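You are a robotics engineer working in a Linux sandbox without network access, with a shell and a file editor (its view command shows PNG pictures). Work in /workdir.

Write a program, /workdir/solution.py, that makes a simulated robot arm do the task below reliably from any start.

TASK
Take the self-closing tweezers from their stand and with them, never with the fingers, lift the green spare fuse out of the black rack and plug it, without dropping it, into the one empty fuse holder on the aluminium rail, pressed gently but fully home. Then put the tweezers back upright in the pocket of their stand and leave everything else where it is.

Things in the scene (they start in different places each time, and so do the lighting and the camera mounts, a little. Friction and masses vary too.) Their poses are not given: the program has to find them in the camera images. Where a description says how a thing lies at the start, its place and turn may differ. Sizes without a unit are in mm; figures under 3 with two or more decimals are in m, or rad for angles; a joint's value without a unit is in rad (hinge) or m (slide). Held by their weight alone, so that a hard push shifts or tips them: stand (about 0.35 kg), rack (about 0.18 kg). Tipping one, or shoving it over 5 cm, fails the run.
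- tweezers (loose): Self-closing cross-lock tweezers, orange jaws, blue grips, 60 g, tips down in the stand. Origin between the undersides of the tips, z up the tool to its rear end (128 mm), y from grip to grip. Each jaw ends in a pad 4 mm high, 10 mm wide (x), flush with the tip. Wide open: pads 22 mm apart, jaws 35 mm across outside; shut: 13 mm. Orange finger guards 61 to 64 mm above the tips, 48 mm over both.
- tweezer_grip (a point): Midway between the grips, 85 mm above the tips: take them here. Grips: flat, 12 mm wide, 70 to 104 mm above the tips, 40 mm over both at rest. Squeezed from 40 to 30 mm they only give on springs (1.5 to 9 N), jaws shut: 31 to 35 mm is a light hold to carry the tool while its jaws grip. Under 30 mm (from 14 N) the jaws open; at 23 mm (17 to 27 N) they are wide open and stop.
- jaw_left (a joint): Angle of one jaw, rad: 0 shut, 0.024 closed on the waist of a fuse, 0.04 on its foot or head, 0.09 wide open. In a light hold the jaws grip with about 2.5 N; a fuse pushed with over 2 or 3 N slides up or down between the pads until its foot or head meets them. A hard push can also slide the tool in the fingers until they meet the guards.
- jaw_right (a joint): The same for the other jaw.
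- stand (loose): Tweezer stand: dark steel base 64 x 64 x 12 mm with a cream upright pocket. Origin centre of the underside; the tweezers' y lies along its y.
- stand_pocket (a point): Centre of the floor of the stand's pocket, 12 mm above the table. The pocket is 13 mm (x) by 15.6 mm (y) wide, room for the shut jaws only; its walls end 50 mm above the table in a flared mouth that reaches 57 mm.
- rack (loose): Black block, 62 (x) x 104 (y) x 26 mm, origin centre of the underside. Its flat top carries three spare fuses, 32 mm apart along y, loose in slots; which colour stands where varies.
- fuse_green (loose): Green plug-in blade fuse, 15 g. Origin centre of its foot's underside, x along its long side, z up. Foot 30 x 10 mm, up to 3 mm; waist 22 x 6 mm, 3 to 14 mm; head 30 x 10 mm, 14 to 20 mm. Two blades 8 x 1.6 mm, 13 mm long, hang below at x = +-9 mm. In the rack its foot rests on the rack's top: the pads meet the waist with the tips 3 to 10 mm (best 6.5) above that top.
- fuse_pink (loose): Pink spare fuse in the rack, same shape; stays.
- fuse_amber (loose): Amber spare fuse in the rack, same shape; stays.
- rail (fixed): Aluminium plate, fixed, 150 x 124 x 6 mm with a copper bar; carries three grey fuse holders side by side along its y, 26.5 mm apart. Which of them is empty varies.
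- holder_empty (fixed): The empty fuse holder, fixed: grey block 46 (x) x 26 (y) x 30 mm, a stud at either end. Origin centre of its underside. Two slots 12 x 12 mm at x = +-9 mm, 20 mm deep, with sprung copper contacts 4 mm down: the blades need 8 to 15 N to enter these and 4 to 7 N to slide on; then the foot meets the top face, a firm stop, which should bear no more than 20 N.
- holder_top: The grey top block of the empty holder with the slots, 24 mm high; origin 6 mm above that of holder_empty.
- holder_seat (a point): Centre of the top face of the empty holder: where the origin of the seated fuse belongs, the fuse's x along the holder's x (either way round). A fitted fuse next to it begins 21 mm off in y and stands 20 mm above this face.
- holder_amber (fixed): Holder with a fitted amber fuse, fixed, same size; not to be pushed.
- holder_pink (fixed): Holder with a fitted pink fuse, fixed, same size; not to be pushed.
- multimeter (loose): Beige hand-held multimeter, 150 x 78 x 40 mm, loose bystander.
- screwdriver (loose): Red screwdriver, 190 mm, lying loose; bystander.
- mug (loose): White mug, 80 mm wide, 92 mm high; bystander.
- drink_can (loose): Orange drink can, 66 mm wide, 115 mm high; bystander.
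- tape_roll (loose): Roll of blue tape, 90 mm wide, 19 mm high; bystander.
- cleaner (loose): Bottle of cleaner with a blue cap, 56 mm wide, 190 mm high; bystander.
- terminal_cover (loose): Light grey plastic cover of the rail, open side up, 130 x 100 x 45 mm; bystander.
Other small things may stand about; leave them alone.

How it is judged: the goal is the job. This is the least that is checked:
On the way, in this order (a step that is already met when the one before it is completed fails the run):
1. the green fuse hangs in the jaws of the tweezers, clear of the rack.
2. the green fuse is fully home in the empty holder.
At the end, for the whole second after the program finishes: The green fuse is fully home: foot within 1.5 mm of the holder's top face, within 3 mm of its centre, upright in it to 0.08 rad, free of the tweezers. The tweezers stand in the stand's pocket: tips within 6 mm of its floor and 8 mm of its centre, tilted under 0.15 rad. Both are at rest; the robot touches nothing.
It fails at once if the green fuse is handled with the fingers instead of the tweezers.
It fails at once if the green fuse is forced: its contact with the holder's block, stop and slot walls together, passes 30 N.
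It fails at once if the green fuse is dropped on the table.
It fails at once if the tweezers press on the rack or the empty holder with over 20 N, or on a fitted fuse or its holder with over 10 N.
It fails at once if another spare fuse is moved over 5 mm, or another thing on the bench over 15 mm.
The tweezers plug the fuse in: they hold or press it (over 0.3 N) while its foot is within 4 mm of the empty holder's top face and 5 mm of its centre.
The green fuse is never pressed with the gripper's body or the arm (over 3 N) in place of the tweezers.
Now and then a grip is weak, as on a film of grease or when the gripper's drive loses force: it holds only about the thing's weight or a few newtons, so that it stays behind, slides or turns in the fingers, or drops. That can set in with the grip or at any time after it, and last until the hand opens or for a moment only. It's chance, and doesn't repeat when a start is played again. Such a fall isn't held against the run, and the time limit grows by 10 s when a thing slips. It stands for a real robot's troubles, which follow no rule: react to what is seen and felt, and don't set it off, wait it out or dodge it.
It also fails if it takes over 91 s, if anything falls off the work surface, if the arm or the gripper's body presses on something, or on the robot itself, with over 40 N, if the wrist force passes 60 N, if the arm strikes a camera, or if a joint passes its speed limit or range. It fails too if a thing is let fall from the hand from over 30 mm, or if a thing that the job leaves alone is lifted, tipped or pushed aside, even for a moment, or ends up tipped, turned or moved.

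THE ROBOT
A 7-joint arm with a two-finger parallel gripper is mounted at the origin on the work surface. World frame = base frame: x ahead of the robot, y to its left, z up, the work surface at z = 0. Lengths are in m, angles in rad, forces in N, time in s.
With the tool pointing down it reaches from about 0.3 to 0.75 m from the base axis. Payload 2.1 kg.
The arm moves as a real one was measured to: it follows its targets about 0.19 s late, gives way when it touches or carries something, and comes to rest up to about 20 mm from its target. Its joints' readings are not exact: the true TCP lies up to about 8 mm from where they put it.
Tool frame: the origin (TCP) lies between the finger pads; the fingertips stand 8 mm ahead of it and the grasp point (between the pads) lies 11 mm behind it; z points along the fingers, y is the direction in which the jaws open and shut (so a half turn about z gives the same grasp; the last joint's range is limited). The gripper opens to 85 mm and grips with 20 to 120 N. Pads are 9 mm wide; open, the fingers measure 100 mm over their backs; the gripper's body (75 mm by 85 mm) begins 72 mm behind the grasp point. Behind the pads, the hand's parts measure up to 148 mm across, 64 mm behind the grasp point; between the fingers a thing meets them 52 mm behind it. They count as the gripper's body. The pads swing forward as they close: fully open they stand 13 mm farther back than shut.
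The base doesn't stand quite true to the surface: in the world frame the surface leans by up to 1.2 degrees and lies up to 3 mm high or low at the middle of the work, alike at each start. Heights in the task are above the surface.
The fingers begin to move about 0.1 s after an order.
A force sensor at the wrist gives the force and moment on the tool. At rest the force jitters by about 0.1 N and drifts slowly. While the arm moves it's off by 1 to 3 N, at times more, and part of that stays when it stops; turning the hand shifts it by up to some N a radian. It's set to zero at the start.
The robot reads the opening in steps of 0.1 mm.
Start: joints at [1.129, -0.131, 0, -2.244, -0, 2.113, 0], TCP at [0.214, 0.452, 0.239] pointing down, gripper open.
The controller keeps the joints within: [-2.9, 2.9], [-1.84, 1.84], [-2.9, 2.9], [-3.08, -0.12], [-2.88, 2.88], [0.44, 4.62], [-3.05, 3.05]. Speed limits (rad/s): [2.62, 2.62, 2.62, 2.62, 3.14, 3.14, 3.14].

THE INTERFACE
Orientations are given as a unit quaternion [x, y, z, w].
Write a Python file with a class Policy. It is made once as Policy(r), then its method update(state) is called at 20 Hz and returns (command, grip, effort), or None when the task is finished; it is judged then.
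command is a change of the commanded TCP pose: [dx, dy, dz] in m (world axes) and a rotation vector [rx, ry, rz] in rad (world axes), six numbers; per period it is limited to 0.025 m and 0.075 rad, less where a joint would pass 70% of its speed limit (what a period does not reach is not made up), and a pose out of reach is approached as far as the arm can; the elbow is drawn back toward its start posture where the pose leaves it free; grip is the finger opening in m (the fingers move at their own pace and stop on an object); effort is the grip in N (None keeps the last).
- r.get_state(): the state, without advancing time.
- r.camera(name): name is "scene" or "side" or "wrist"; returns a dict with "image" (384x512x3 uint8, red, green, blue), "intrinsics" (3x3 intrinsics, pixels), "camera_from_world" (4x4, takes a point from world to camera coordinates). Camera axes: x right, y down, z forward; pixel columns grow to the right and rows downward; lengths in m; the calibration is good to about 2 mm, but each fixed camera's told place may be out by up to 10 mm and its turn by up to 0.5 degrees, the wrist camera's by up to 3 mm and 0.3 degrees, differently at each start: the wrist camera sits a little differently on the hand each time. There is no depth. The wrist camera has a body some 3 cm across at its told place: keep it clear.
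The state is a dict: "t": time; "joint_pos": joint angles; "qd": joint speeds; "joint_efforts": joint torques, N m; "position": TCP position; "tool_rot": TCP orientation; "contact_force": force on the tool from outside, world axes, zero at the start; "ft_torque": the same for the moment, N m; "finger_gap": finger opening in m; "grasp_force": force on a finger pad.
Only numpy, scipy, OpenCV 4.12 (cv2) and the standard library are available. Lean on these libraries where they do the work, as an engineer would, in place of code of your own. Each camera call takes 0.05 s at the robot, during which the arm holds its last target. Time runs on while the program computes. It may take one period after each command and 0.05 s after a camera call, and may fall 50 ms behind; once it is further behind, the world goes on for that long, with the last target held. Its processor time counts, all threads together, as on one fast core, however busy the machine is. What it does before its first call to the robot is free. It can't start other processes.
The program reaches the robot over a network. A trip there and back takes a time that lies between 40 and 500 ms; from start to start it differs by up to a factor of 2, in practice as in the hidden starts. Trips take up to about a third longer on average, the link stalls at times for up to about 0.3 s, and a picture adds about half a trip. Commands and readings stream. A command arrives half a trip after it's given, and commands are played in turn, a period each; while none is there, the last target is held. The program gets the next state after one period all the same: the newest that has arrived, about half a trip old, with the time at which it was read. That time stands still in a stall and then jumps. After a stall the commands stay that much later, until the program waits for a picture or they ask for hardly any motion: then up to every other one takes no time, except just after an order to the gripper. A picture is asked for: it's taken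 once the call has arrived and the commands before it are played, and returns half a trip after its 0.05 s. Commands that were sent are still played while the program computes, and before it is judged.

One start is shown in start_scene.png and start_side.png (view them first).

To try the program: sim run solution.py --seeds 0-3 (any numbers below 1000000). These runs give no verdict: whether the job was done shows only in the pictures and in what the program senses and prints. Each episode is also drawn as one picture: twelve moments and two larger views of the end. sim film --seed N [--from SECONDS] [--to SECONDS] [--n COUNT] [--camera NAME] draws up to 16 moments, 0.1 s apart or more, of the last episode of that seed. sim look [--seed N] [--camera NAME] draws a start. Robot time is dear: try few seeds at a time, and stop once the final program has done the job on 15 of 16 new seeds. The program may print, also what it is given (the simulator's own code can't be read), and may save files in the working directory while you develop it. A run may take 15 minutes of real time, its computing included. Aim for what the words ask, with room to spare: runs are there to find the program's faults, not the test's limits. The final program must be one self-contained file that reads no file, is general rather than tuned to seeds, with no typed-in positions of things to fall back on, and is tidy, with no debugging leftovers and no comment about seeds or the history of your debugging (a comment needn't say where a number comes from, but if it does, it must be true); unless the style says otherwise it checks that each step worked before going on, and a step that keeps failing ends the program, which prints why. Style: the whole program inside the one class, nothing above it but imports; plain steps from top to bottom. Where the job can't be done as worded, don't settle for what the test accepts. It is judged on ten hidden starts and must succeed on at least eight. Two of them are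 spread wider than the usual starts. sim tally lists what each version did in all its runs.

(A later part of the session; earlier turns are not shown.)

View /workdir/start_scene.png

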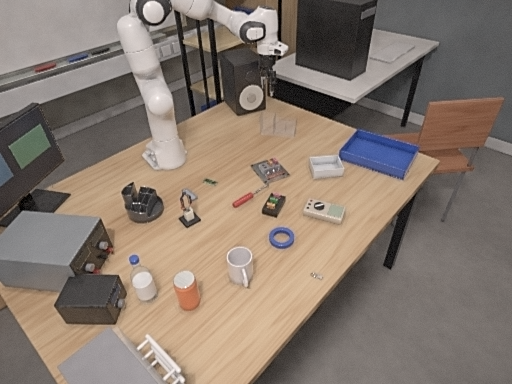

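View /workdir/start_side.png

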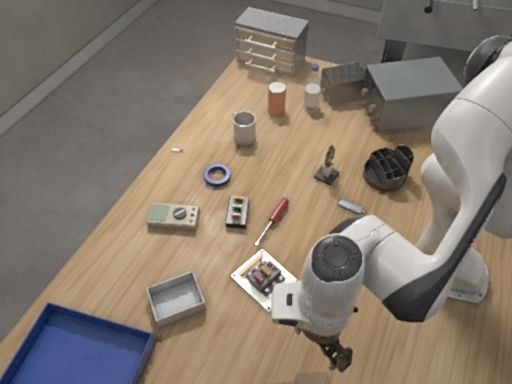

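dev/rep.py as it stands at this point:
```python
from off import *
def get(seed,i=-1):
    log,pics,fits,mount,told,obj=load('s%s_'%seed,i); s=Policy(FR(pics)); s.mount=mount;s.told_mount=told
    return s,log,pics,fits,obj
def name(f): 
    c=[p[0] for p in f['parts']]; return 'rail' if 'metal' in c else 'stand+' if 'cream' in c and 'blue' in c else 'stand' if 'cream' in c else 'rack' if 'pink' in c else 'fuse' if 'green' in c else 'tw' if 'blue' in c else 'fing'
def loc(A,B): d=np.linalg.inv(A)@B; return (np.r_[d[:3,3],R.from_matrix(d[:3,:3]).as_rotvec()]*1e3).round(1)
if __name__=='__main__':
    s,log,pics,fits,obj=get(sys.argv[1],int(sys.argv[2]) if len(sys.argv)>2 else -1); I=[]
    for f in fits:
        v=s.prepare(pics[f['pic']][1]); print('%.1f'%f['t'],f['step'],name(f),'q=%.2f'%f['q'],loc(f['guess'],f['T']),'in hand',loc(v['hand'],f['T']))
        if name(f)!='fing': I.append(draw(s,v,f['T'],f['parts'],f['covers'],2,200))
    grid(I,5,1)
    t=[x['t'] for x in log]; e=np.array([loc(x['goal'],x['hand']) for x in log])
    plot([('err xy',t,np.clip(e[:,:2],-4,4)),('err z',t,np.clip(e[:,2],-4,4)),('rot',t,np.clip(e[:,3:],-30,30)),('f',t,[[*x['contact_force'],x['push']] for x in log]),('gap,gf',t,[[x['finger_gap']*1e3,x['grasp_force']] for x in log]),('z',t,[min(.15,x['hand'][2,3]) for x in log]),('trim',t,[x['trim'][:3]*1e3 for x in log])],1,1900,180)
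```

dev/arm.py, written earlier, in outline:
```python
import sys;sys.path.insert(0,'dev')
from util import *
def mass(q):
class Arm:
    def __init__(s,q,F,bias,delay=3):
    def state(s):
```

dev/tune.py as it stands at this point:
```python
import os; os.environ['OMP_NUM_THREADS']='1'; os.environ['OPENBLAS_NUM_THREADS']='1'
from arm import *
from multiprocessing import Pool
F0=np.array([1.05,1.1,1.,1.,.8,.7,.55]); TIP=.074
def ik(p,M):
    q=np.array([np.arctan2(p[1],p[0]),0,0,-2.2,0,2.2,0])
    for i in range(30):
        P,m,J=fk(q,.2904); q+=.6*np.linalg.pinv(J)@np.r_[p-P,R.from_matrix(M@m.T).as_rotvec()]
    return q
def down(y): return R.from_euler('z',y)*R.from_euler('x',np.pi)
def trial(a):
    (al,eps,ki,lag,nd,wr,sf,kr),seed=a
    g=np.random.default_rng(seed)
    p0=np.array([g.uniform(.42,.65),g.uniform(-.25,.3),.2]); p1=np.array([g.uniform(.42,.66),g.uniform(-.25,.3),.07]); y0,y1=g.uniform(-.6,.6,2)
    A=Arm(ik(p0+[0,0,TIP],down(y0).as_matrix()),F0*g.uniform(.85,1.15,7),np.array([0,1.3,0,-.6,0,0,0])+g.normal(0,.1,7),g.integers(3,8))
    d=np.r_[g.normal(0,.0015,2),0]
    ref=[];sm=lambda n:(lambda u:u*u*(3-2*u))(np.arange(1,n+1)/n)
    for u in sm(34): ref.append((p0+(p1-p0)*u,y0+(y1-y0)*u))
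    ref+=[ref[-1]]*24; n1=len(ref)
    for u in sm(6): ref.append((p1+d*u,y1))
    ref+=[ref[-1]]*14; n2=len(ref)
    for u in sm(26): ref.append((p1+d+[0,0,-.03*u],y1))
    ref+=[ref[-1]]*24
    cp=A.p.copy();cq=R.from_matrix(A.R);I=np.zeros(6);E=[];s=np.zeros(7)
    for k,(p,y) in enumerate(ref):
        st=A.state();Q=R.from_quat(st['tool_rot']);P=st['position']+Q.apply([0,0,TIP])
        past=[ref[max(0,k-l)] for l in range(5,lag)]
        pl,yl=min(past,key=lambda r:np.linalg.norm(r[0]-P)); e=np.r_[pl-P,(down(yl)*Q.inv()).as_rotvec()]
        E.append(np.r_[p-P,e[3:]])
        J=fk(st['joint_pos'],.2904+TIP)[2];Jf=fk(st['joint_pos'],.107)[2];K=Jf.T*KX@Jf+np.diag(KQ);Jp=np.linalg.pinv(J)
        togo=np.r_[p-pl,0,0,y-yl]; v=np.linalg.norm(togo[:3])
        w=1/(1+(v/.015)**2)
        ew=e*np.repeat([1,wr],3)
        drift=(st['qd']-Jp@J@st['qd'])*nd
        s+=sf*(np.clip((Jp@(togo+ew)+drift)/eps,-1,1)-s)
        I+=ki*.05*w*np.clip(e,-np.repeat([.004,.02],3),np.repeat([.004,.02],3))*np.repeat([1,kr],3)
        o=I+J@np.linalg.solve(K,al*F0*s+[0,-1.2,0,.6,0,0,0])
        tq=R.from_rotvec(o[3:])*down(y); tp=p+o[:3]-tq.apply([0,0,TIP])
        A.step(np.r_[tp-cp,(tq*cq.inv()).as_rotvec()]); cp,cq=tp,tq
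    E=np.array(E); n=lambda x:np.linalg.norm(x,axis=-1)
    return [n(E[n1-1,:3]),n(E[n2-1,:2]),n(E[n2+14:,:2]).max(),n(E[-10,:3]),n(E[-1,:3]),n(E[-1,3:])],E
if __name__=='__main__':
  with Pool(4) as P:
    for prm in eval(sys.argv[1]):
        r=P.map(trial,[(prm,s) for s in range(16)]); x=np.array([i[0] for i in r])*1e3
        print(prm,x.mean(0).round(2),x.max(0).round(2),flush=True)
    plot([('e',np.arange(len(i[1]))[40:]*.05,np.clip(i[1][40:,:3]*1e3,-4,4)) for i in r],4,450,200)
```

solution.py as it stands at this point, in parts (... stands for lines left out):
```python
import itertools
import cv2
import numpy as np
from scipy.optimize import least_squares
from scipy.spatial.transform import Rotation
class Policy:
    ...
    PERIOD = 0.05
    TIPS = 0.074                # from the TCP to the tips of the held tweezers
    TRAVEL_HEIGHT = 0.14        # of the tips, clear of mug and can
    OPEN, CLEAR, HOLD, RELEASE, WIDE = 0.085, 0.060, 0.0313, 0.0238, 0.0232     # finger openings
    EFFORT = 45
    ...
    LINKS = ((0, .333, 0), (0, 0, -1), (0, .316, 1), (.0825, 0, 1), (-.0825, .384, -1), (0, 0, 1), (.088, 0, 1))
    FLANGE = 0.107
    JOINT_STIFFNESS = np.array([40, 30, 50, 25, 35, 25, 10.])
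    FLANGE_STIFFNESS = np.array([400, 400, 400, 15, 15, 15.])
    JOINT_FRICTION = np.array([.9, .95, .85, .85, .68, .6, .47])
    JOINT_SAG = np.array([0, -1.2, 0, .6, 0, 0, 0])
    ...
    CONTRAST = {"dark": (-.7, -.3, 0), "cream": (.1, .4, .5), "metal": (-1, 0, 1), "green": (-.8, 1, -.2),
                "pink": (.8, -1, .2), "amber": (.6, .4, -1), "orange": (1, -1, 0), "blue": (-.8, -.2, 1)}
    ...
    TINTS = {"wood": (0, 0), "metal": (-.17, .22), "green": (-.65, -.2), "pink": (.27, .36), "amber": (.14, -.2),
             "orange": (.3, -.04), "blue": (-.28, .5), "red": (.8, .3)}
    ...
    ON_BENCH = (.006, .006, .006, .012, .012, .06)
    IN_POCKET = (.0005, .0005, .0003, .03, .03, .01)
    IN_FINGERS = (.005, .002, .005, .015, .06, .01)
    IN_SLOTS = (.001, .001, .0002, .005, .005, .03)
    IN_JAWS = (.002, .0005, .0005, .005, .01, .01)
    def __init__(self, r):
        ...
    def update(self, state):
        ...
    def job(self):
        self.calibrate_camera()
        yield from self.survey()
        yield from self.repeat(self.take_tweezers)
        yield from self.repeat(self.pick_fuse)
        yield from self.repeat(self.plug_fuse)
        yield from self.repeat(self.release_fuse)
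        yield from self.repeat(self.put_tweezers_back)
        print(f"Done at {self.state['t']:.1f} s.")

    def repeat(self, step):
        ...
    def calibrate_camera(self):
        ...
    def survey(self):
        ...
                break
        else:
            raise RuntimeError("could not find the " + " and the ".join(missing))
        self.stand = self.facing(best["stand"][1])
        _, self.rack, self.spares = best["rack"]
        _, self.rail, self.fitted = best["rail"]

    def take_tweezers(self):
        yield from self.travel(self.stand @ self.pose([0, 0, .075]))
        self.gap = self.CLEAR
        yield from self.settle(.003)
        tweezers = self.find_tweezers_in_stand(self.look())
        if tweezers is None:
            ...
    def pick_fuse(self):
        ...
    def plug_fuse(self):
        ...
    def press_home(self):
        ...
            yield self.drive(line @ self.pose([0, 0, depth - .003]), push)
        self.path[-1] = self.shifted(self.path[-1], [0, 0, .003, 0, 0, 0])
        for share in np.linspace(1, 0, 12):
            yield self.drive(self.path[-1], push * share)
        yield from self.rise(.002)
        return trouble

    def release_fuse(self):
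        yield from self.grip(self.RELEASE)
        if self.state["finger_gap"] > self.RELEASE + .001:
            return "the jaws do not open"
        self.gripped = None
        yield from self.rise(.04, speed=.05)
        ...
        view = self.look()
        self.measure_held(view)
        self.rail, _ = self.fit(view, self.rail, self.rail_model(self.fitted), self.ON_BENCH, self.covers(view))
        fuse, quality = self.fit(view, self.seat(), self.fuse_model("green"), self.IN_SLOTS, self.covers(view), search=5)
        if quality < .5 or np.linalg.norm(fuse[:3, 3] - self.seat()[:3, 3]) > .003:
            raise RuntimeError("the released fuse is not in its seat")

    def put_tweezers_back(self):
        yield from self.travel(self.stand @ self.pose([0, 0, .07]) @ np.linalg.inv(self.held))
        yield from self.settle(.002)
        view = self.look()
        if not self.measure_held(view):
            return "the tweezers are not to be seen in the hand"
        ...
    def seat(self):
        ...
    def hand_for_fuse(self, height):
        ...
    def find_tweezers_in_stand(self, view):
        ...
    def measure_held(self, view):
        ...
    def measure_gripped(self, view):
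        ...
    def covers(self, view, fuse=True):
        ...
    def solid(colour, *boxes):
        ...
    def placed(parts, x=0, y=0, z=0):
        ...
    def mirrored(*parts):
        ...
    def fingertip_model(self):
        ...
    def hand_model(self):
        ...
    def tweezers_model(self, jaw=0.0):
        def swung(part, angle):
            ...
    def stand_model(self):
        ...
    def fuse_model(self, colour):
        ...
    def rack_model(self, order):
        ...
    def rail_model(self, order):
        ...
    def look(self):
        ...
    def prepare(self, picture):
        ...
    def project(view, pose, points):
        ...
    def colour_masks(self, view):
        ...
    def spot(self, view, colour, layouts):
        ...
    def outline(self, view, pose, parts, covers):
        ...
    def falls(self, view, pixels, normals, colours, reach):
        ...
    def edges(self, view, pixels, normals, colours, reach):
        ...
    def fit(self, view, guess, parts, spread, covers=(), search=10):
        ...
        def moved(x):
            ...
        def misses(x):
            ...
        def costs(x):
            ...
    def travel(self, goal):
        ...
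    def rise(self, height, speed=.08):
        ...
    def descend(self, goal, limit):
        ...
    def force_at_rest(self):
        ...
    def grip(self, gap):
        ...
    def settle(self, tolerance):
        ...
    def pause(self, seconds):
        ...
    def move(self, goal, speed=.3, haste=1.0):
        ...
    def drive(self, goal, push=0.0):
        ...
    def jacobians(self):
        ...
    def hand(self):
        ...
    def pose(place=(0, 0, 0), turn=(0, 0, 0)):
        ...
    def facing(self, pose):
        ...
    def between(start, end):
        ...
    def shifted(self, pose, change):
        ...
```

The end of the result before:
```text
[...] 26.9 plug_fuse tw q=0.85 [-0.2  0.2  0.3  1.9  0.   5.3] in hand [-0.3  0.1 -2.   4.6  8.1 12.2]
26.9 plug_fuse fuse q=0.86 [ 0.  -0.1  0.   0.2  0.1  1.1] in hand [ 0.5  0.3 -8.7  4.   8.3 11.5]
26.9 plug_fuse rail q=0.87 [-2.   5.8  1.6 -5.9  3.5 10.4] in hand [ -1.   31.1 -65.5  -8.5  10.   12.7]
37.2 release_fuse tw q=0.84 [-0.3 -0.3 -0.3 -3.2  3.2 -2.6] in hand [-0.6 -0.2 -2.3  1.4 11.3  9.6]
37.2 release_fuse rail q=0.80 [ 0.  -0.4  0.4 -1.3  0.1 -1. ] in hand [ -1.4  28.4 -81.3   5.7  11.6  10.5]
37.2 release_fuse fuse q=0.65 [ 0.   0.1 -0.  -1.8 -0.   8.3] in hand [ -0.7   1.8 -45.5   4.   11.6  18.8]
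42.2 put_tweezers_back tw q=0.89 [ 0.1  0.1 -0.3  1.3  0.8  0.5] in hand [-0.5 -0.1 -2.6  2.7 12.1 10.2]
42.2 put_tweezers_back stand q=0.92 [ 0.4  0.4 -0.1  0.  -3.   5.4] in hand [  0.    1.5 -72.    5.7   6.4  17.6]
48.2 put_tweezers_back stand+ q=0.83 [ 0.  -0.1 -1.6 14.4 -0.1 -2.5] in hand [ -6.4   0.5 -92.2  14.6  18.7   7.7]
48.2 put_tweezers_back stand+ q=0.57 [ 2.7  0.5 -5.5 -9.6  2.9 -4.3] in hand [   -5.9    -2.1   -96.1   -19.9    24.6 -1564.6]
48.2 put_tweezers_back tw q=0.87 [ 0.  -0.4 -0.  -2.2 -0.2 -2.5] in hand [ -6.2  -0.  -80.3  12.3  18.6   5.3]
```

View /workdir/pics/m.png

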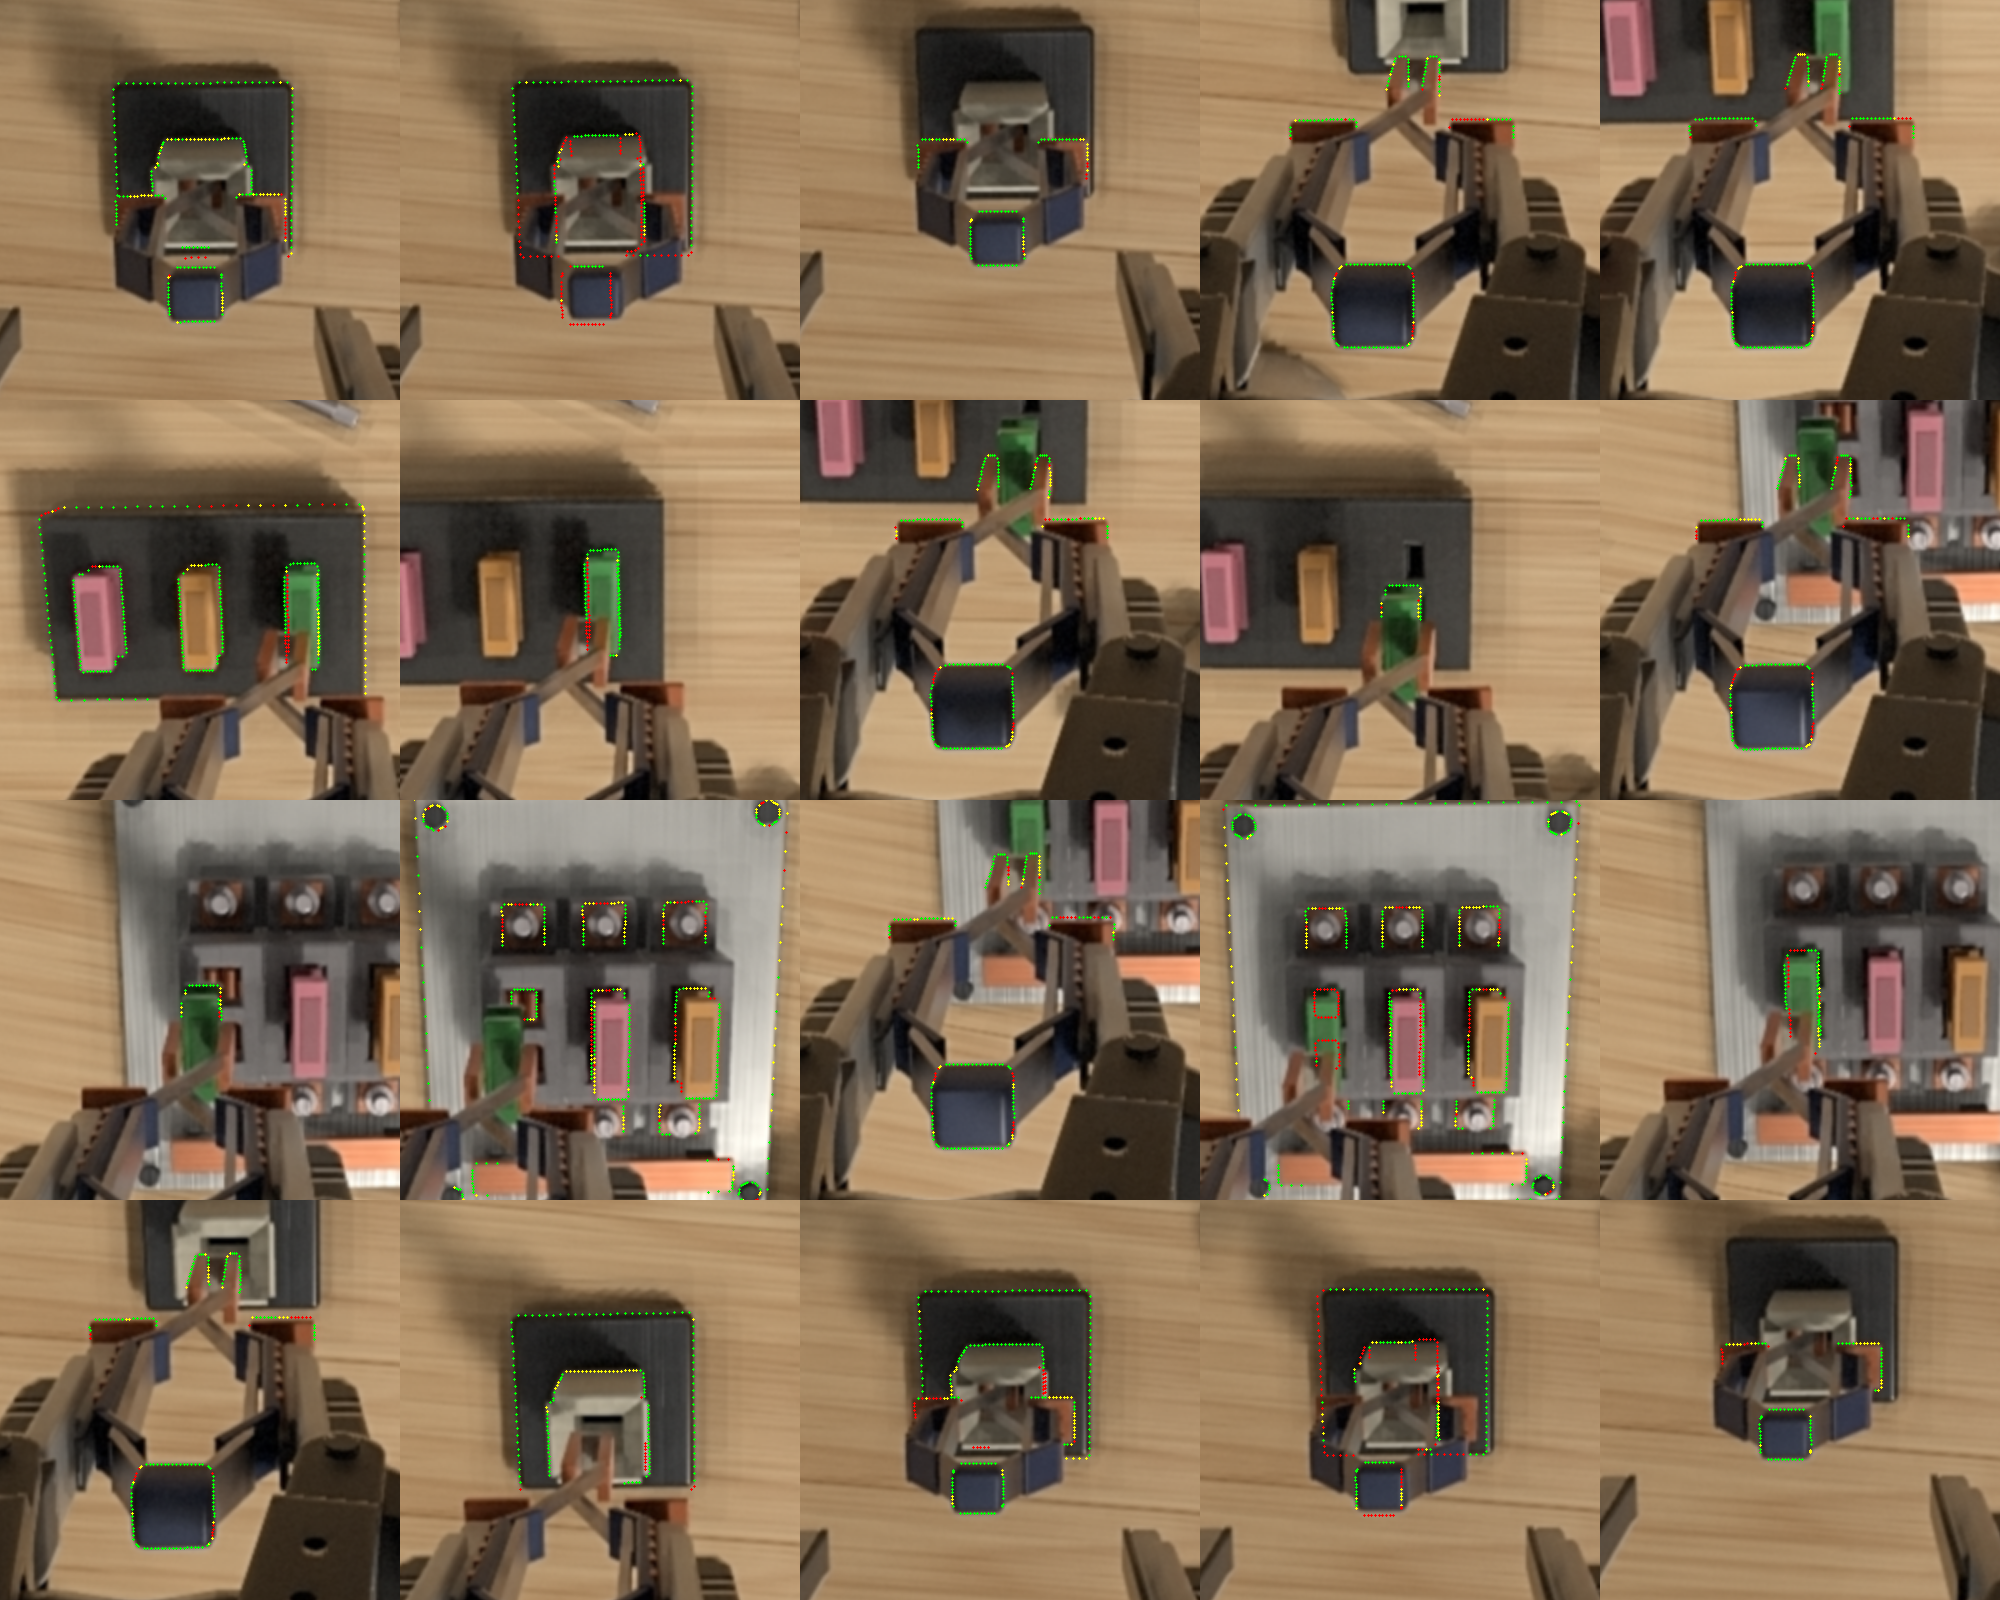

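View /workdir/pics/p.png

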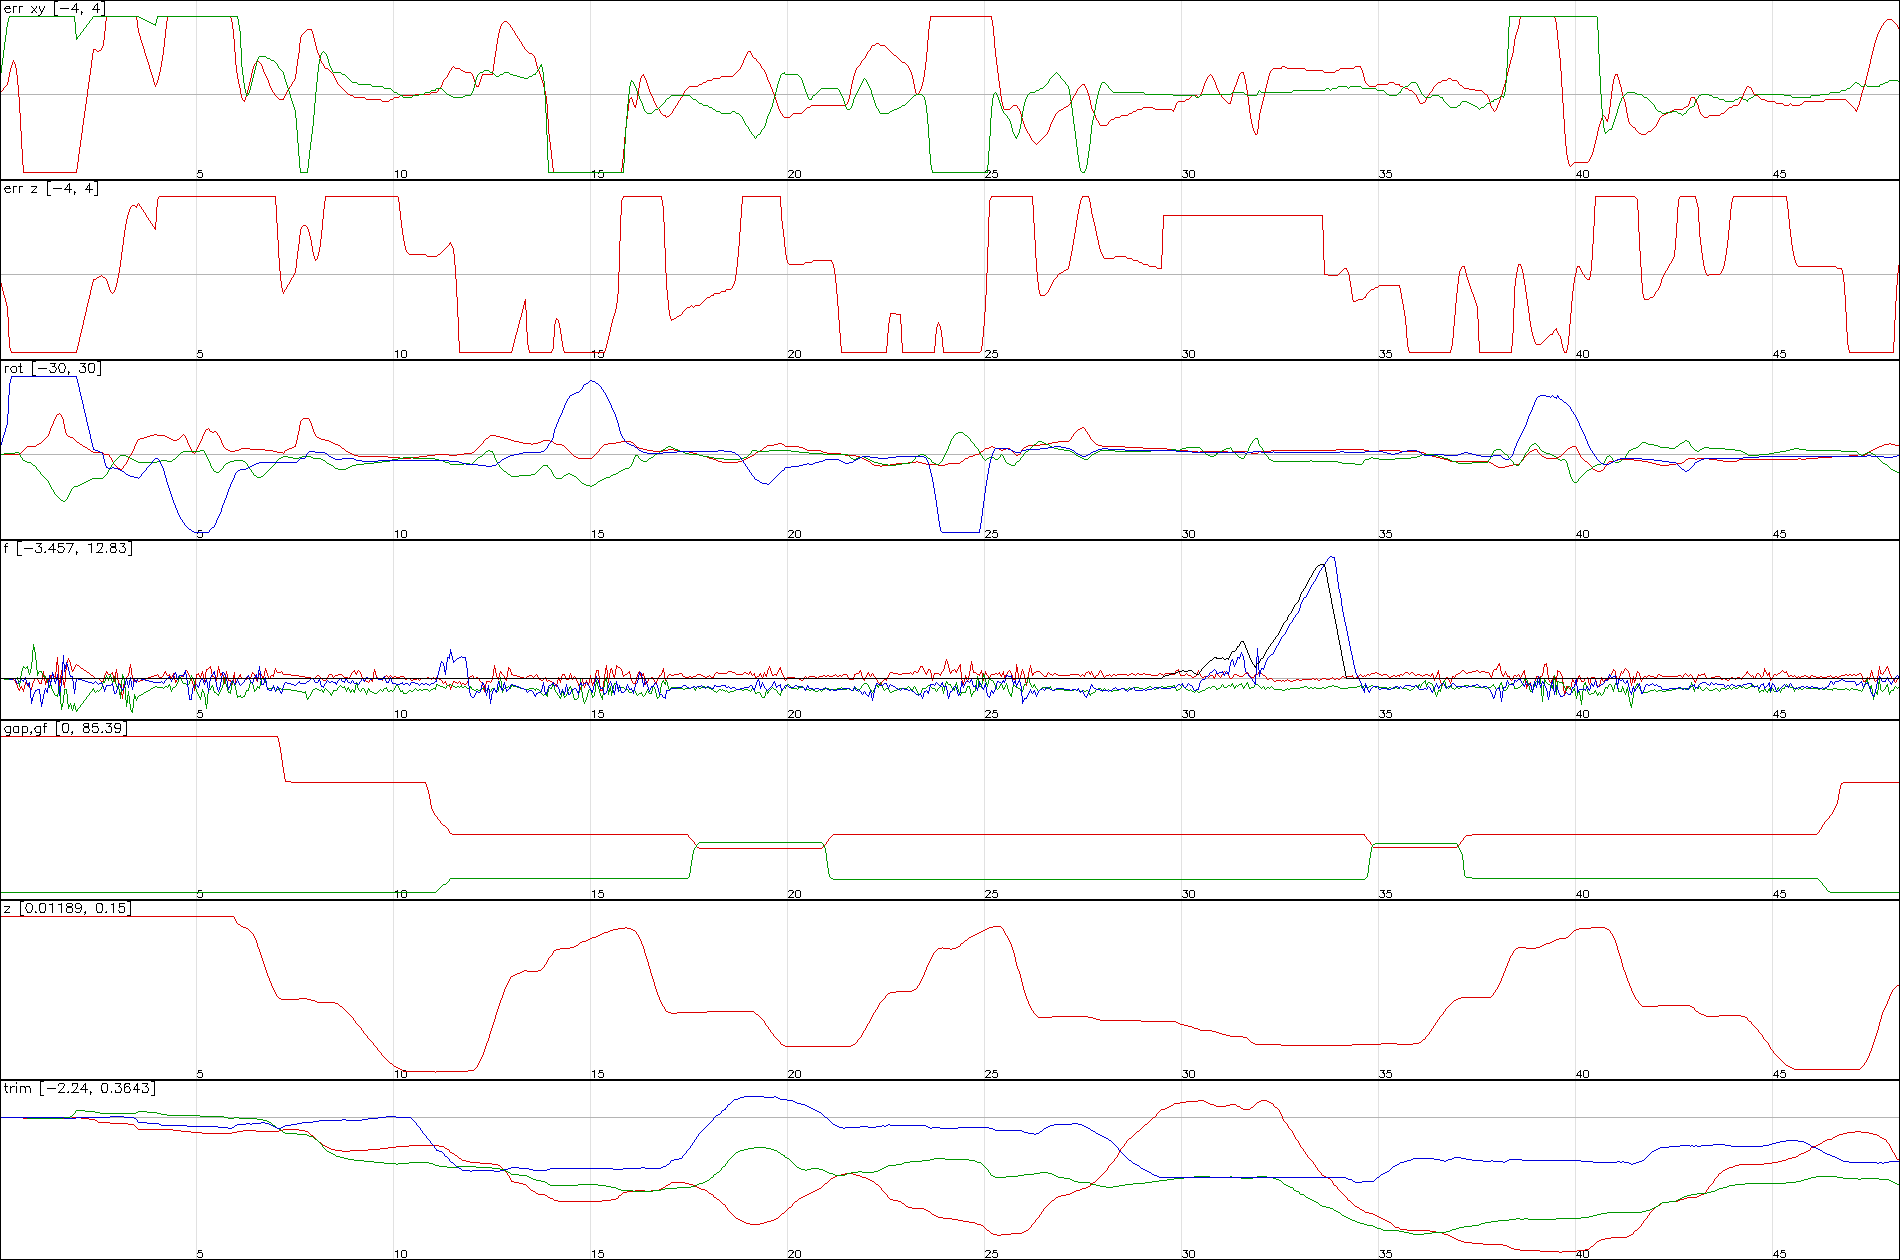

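```bash
cd /workdir; cat > dev/sum.py <<'E'
from rep import *
def refit(s,pics,f,model=None):
    v=s.prepare(pics[f['pic']][1]); return s.fit(v,f['guess'],model or f['parts'],f['spread'],f['covers'],f['search'])
def summary(seed):
    s,log,pics,fits,obj=get(seed); s.__dict__.update(obj)
    H=lambda f:s.prepare(pics[f['pic']][1])['hand']
    tw=[f for f in fits if name(f)=='tw' and len(f['parts'])>5]
    out='%s heldz %s pitch %s'%(seed,[float(loc(H(f),f['T'])[2]) for f in tw],[int(loc(H(f),f['T'])[4]) for f in tw])
    q={}
    for f in fits: q.setdefault(name(f),[]).append(f['q'])
    q['stand+']=np.max(np.reshape(q['stand+'],(-1,2)),1)
    out+='\n    minq '+' '.join('%s %.2f'%(k,min(v)) for k,v in q.items())
    P=[x for x in log if x['push']>0]
    if P:
        s.rail=[f for f in fits if name(f)=='rail'][0]['T']
        E=np.array([loc(s.seat(),x['hand']@x['held']) for x in P]); F=np.array([x['contact_force'][2] for x in P]);F-=F[:4].mean()
        G=np.array([loc(x['goal'],x['hand']) for x in P]); m=(E[:,2]>13)&(E[:,2]<21)
        i=np.argmax(F>6); j=np.argmax((F>1.1)&(np.roll(F,-1)>1.1)&(np.roll(F,-2)>1.1))
        out+='\n    first contact %.1f, entry peak %.1f, seated %.1f, Fmax %.1f, lateral at entry %s, press %.1fs'%(E[j,2],F[E[:,2]>E[-1,2]+3].max(),E[i,2],F.max(),abs(G[m,:2]).max(0),P[-1]['t']-P[0]['t'])
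    g=[f for f in fits if name(f)=='fuse' and f['step']=='release_fuse']
    if g: out+=' seat off %s'%loc(g[-1]['guess'],g[-1]['T'])[[0,1,5]]
    r=[f for f in fits if name(f)=='rack']
    if r:
        n=[f for f in fits if name(f)=='fuse' and f['step']=='pick_fuse'][-1]; v=s.prepare(pics[n['pic']][1])
        T,qq=s.fit(v,r[-1]['T'],[p for p in r[-1]['parts'] if p[0]!='green'],s.ON_BENCH,n['covers']); out+='\n    rack moved %s'%loc(r[-1]['T'],T)[[0,1,2,5]]
    st=[f for f in fits if name(f)=='stand+']
    if len(st)>2: out+=' stand moved %s lean %s'%(loc(max(st[:2],key=lambda f:f['q'])['T'],max(st[-2:],key=lambda f:f['q'])['T'])[[0,1,2,5]],loc(fits[-1]['guess'],fits[-1]['T'])[3:5])
    for step in ('take_tweezers','put_tweezers_back'):
        L=[x for x in log if x['step']==step and x['hand'][2,3]<obj['stand'][2,3]+.058]
        if L: Fz=np.array([x['contact_force'] for x in L]); out+=' | %s dF %s'%(step[:3],abs(Fz-np.median(Fz,0)).max(0).round(1))
    print(out)
if __name__=='__main__':
    for k in sys.argv[1:]: summary(k)
E
python3 dev/sum.py 2 3 4 5
cat > dev/id3.py <<'E'
from rep import *
from arm import KQ,KX,DQ,DX
for seed in sys.argv[1:]:
    s,log,pics,fits,obj=get(seed)
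    t=np.array([x['t'] for x in log]);ok=np.r_[False,abs(np.diff(t)-.05)<.02]; ok=np.convolve(~ok,np.ones(10),'full')[:len(t)]==0
    qd=np.array([x['qd'] for x in log]);acc=np.gradient(qd,axis=0)/.05;best=None
    for lag in (3,4,5,6):
        A=[[] for j in range(7)]
        for i in range(10,len(log)):
            x=log[i]
            if not ok[i] or x['push']>0 or abs(acc[i]).max()>.15 or abs(qd[i]).max()>.15: continue
            q=x['joint_pos'];J=fk(q,.2904)[2];Jf=fk(q,.107)[2]
            dq=np.linalg.pinv(J)@s.between(x['hand']@np.linalg.inv(s.tool_from_hand),log[i-lag]['sent'])
            tau=(Jf.T*KX@Jf+np.diag(KQ))@dq-(Jf.T*DX@Jf+np.diag(DQ))@qd[i]-(0 if x['held'] is None else .6)*J[2]
            for j in range(7):
                if abs(qd[i,j])>.003: A[j].append([np.sign(qd[i,j]),1,qd[i,j],tau[j]])
        r=[np.linalg.lstsq(np.array(a)[:,:3],np.array(a)[:,3],rcond=None) for a in A]; e=[np.sqrt(x[1][0]/len(a)) for x,a in zip(r,A)]
        if best is None or e[1]+e[3]<best[0]: best=(e[1]+e[3],lag,np.array([x[0] for x in r]).T.round(2),np.round(e,2))
    print(seed,best[1]);print(best[2]);print(best[3])
E
python3 dev/id3.py 0 1 2 3 4 5
```

```text
2 heldz [-60.9, -1.4, -1.0, -1.8, -1.9, -1.6, -1.4, -78.5] pitch [-1, -6, -5, -1, 0, -1, -2, 1]
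    minq fing 1.00 stand+ 0.88 tw 0.87 rack 0.89 fuse 0.76 rail 0.81 stand 0.88
    first contact 13.2, entry peak 3.8, seated 1.1, Fmax 13.9, lateral at entry [1.1 1.3], press 6.9s seat off [-1.2  0.  -9.7]
    rack moved [-0.4  0.5 -0.9  1.8] stand moved [ 0.3  0.2  0.2 -2.9] lean [-1.2  1. ] | tak dF [1.1 1.4 3.4] | put dF [1.1 0.8 0.8]
3 heldz [-65.0, -3.0, -2.8, -2.4, -2.0, -2.3, -2.6, -80.3] pitch [0, 7, 9, 8, 8, 11, 12, 18]
    minq fing 1.00 stand+ 0.83 tw 0.84 rack 0.87 fuse 0.65 rail 0.80 stand 0.92
    first contact 15.1, entry peak 3.8, seated 1.9, Fmax 13.8, lateral at entry [1.  0.2], press 4.6s seat off [0.  0.1 8.3]
    rack moved [-0.4  0.5 -0.9  1. ] stand moved [ 0.4  0.3 -1.7  2.9] lean [-2.2 -0.2] | tak dF [1.3 0.7 3.5] | put dF [1.  1.1 1. ]
4 heldz [-69.7, -2.8, -2.7, -1.9, -2.3, -3.6, -3.2, -79.8] pitch [0, 3, 4, 6, 6, 10, 4, 4]
    minq fing 0.97 stand+ 0.86 tw 0.84 rack 0.89 fuse 0.72 rail 0.79 stand 0.98
    first contact 11.6, entry peak 4.0, seated 1.3, Fmax 13.8, lateral at entry [1.4 1.2], press 6.1s seat off [-0.1 -0.3 -6. ]
    rack moved [-0.4  0.4 -0.3 -3.9] stand moved [ 0.1  0.2 -0.2  2. ] lean [-1.3  1.5] | tak dF [1.1 1.2 3.7] | put dF [1.  0.9 1.2]
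5 heldz [-59.0, -2.0, -1.7, -1.7, -1.5, -2.1, -2.2, -78.3] pitch [0, -4, 1, 4, 1, 0, 6, 18]
    minq fing 1.00 stand+ 0.98 tw 0.87 rack 0.86 fuse 0.79 rail 0.80 stand 0.88
    first contact 14.7, entry peak 3.6, seated 2.1, Fmax 13.7, lateral at entry [0.6 0.1], press 5.3s seat off [-1.  -0.2 -7.4]
    rack moved [ 0.2 -0.2 -0.1 -0.1] stand moved [-0.1 -0.1 -0.3 -1.1] lean [-1.8  0.5] | tak dF [1.3 0.7 2.2] | put dF [1.2 1.1 1.1]
0 4
[[-0.05  1.24 -0.53  1.15  0.47  0.59  0.47]
 [-0.19 -1.11 -0.15  0.44  0.23 -0.34 -0.11]
 [ 1.06 11.03  0.39  6.8   7.33  2.1   0.8 ]]
[0.11 0.5  0.22 0.5  0.13 0.25 0.02]
1 5
[[-0.14  1.07 -0.55  0.91  0.13  0.48  0.47]
 [-0.09 -1.01 -0.18  0.52 -0.03 -0.18 -0.08]
 [ 4.92  4.47 11.12  2.27 23.42  2.96  0.26]]
[0.23 0.49 0.15 0.23 0.25 0.19 0.03]
Traceback (most recent call last):
  File "/workdir/dev/id3.py", line 17, in <module>
    r=[np.linalg.lstsq(np.array(a)[:,:3],np.array(a)[:,3],rcond=None) for a in A]; e=[np.sqrt(x[1][0]/len(a)) for x,a in zip(r,A)]
                                                                                              ~~~~^^^
IndexError: index 0 is out of bounds for axis 0 with size 0
```

```bash
cd /workdir; cat > dev/id4.py <<'E'
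import os; os.environ['OMP_NUM_THREADS']='1'; os.environ['OPENBLAS_NUM_THREADS']='1'
from rep import *
import arm
from multiprocessing import Pool
D={k:get(k)[:2] for k in (2,3,4,5)}
def replay(a):
    k,x=a; s,log=D[k]; Ti=np.linalg.inv(s.tool_from_hand)
    A=arm.Arm(log[0]['joint_pos'],x[:7],x[7:14].copy(),0); S0=log[0]['hand']@Ti; A.p=A.p+[0,0,x[14]*1e-3]; out=[]; prev=S0; hist=[]
    n=[i for i,l in enumerate(log) if l['push']>0][0]
    for i in range(n):
        c=s.between(prev,log[i]['sent']); prev=log[i]['sent']
        J=fk(A.q,.2904)[2]; A.bias=x[7:14]-(0 if log[i]['held'] is None else .6)*J[2]
        A.step(c)
        if i+1<n and log[i+1]['t']-log[i]['t']>.28 and log[i]['t']!=log[i-1]['t']:
            for _ in range(5): A.step(np.zeros(6))
        p,M,_=fk(A.q,.2904+.074); hist.append(np.r_[p,R.from_matrix(M@log[min(i+4,n)]['hand'][:3,:3].T@np.diag([1,1,1.])@log[min(i+4,n)]['hand'][:3,:3]@np.diag([1,-1,-1.])@log[min(i+4,n)]['hand'][:3,:3].T).as_rotvec()])
    for i in range(60,n-4):
        l=log[i+4]
        if np.linalg.norm(fk(l['joint_pos'],.36)[2][:3]@l['qd'])<.015: out.append(np.r_[(hist[i][:3]-l['hand'][:3,3])*1e3,hist[i][3:]*300])
    return np.array(out).ravel()
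x=np.array([1.05,1.1,1.,1.,.8,.6,.52, 0,1.1,0,-.5,0,.2,.05,0])
with Pool(4) as P:
  for it in range(5):
    X=[x]+[x+np.eye(15)[j]*(.08 if j<14 else 1) for j in range(15)]
    r=P.map(replay,[(k,y) for y in X for k in D]); r=[np.concatenate(r[i*4:i*4+4]) for i in range(16)]
    J=np.array([(r[j+1]-r[0])/(.08 if j<14 else 1) for j in range(15)]).T; w=1/(1+r[0]**2)
    print(x.round(2),np.median(abs(r[0].reshape(-1,6)),0).round(2),flush=True)
    x=x-.8*np.linalg.solve(J.T*w@J+np.diag([100]*14+[2]),J.T@(w*r[0]))
print(x.round(2))
E
time python3 dev/id4.py
```

```text
[ 1.05  1.1   1.    1.    0.8   0.6   0.52  0.    1.1   0.   -0.5   0.    0.2   0.05  0.  ] [0.69 0.58 0.89 0.48 0.5  0.28]
[ 0.99  1.23  0.83  1.    0.82  0.65  0.54  0.17  0.94 -0.08 -0.49  0.06  0.25  0.05 -0.35] [0.4  0.32 0.49 0.32 0.28 0.1 ]
[ 0.97  1.29  0.78  1.    0.83  0.7   0.55  0.23  0.82 -0.12 -0.44  0.08  0.3   0.05 -0.75] [0.32 0.27 0.47 0.3  0.24 0.1 ]
[ 0.96  1.31  0.77  1.    0.83  0.72  0.55  0.25  0.74 -0.14 -0.38  0.09  0.31  0.05 -1.08] [0.33 0.27 0.45 0.29 0.23 0.1 ]
[ 0.96  1.32  0.76  1.    0.83  0.72  0.55  0.26  0.67 -0.15 -0.33  0.1   0.31  0.04 -1.34] [0.32 0.27 0.44 0.29 0.23 0.1 ]
[ 0.96  1.32  0.76  1.    0.83  0.72  0.55  0.27  0.62 -0.16 -0.29  0.1   0.3   0.04 -1.55]

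real	1m22.443s
user	5m25.429s
sys	0m0.140s
```

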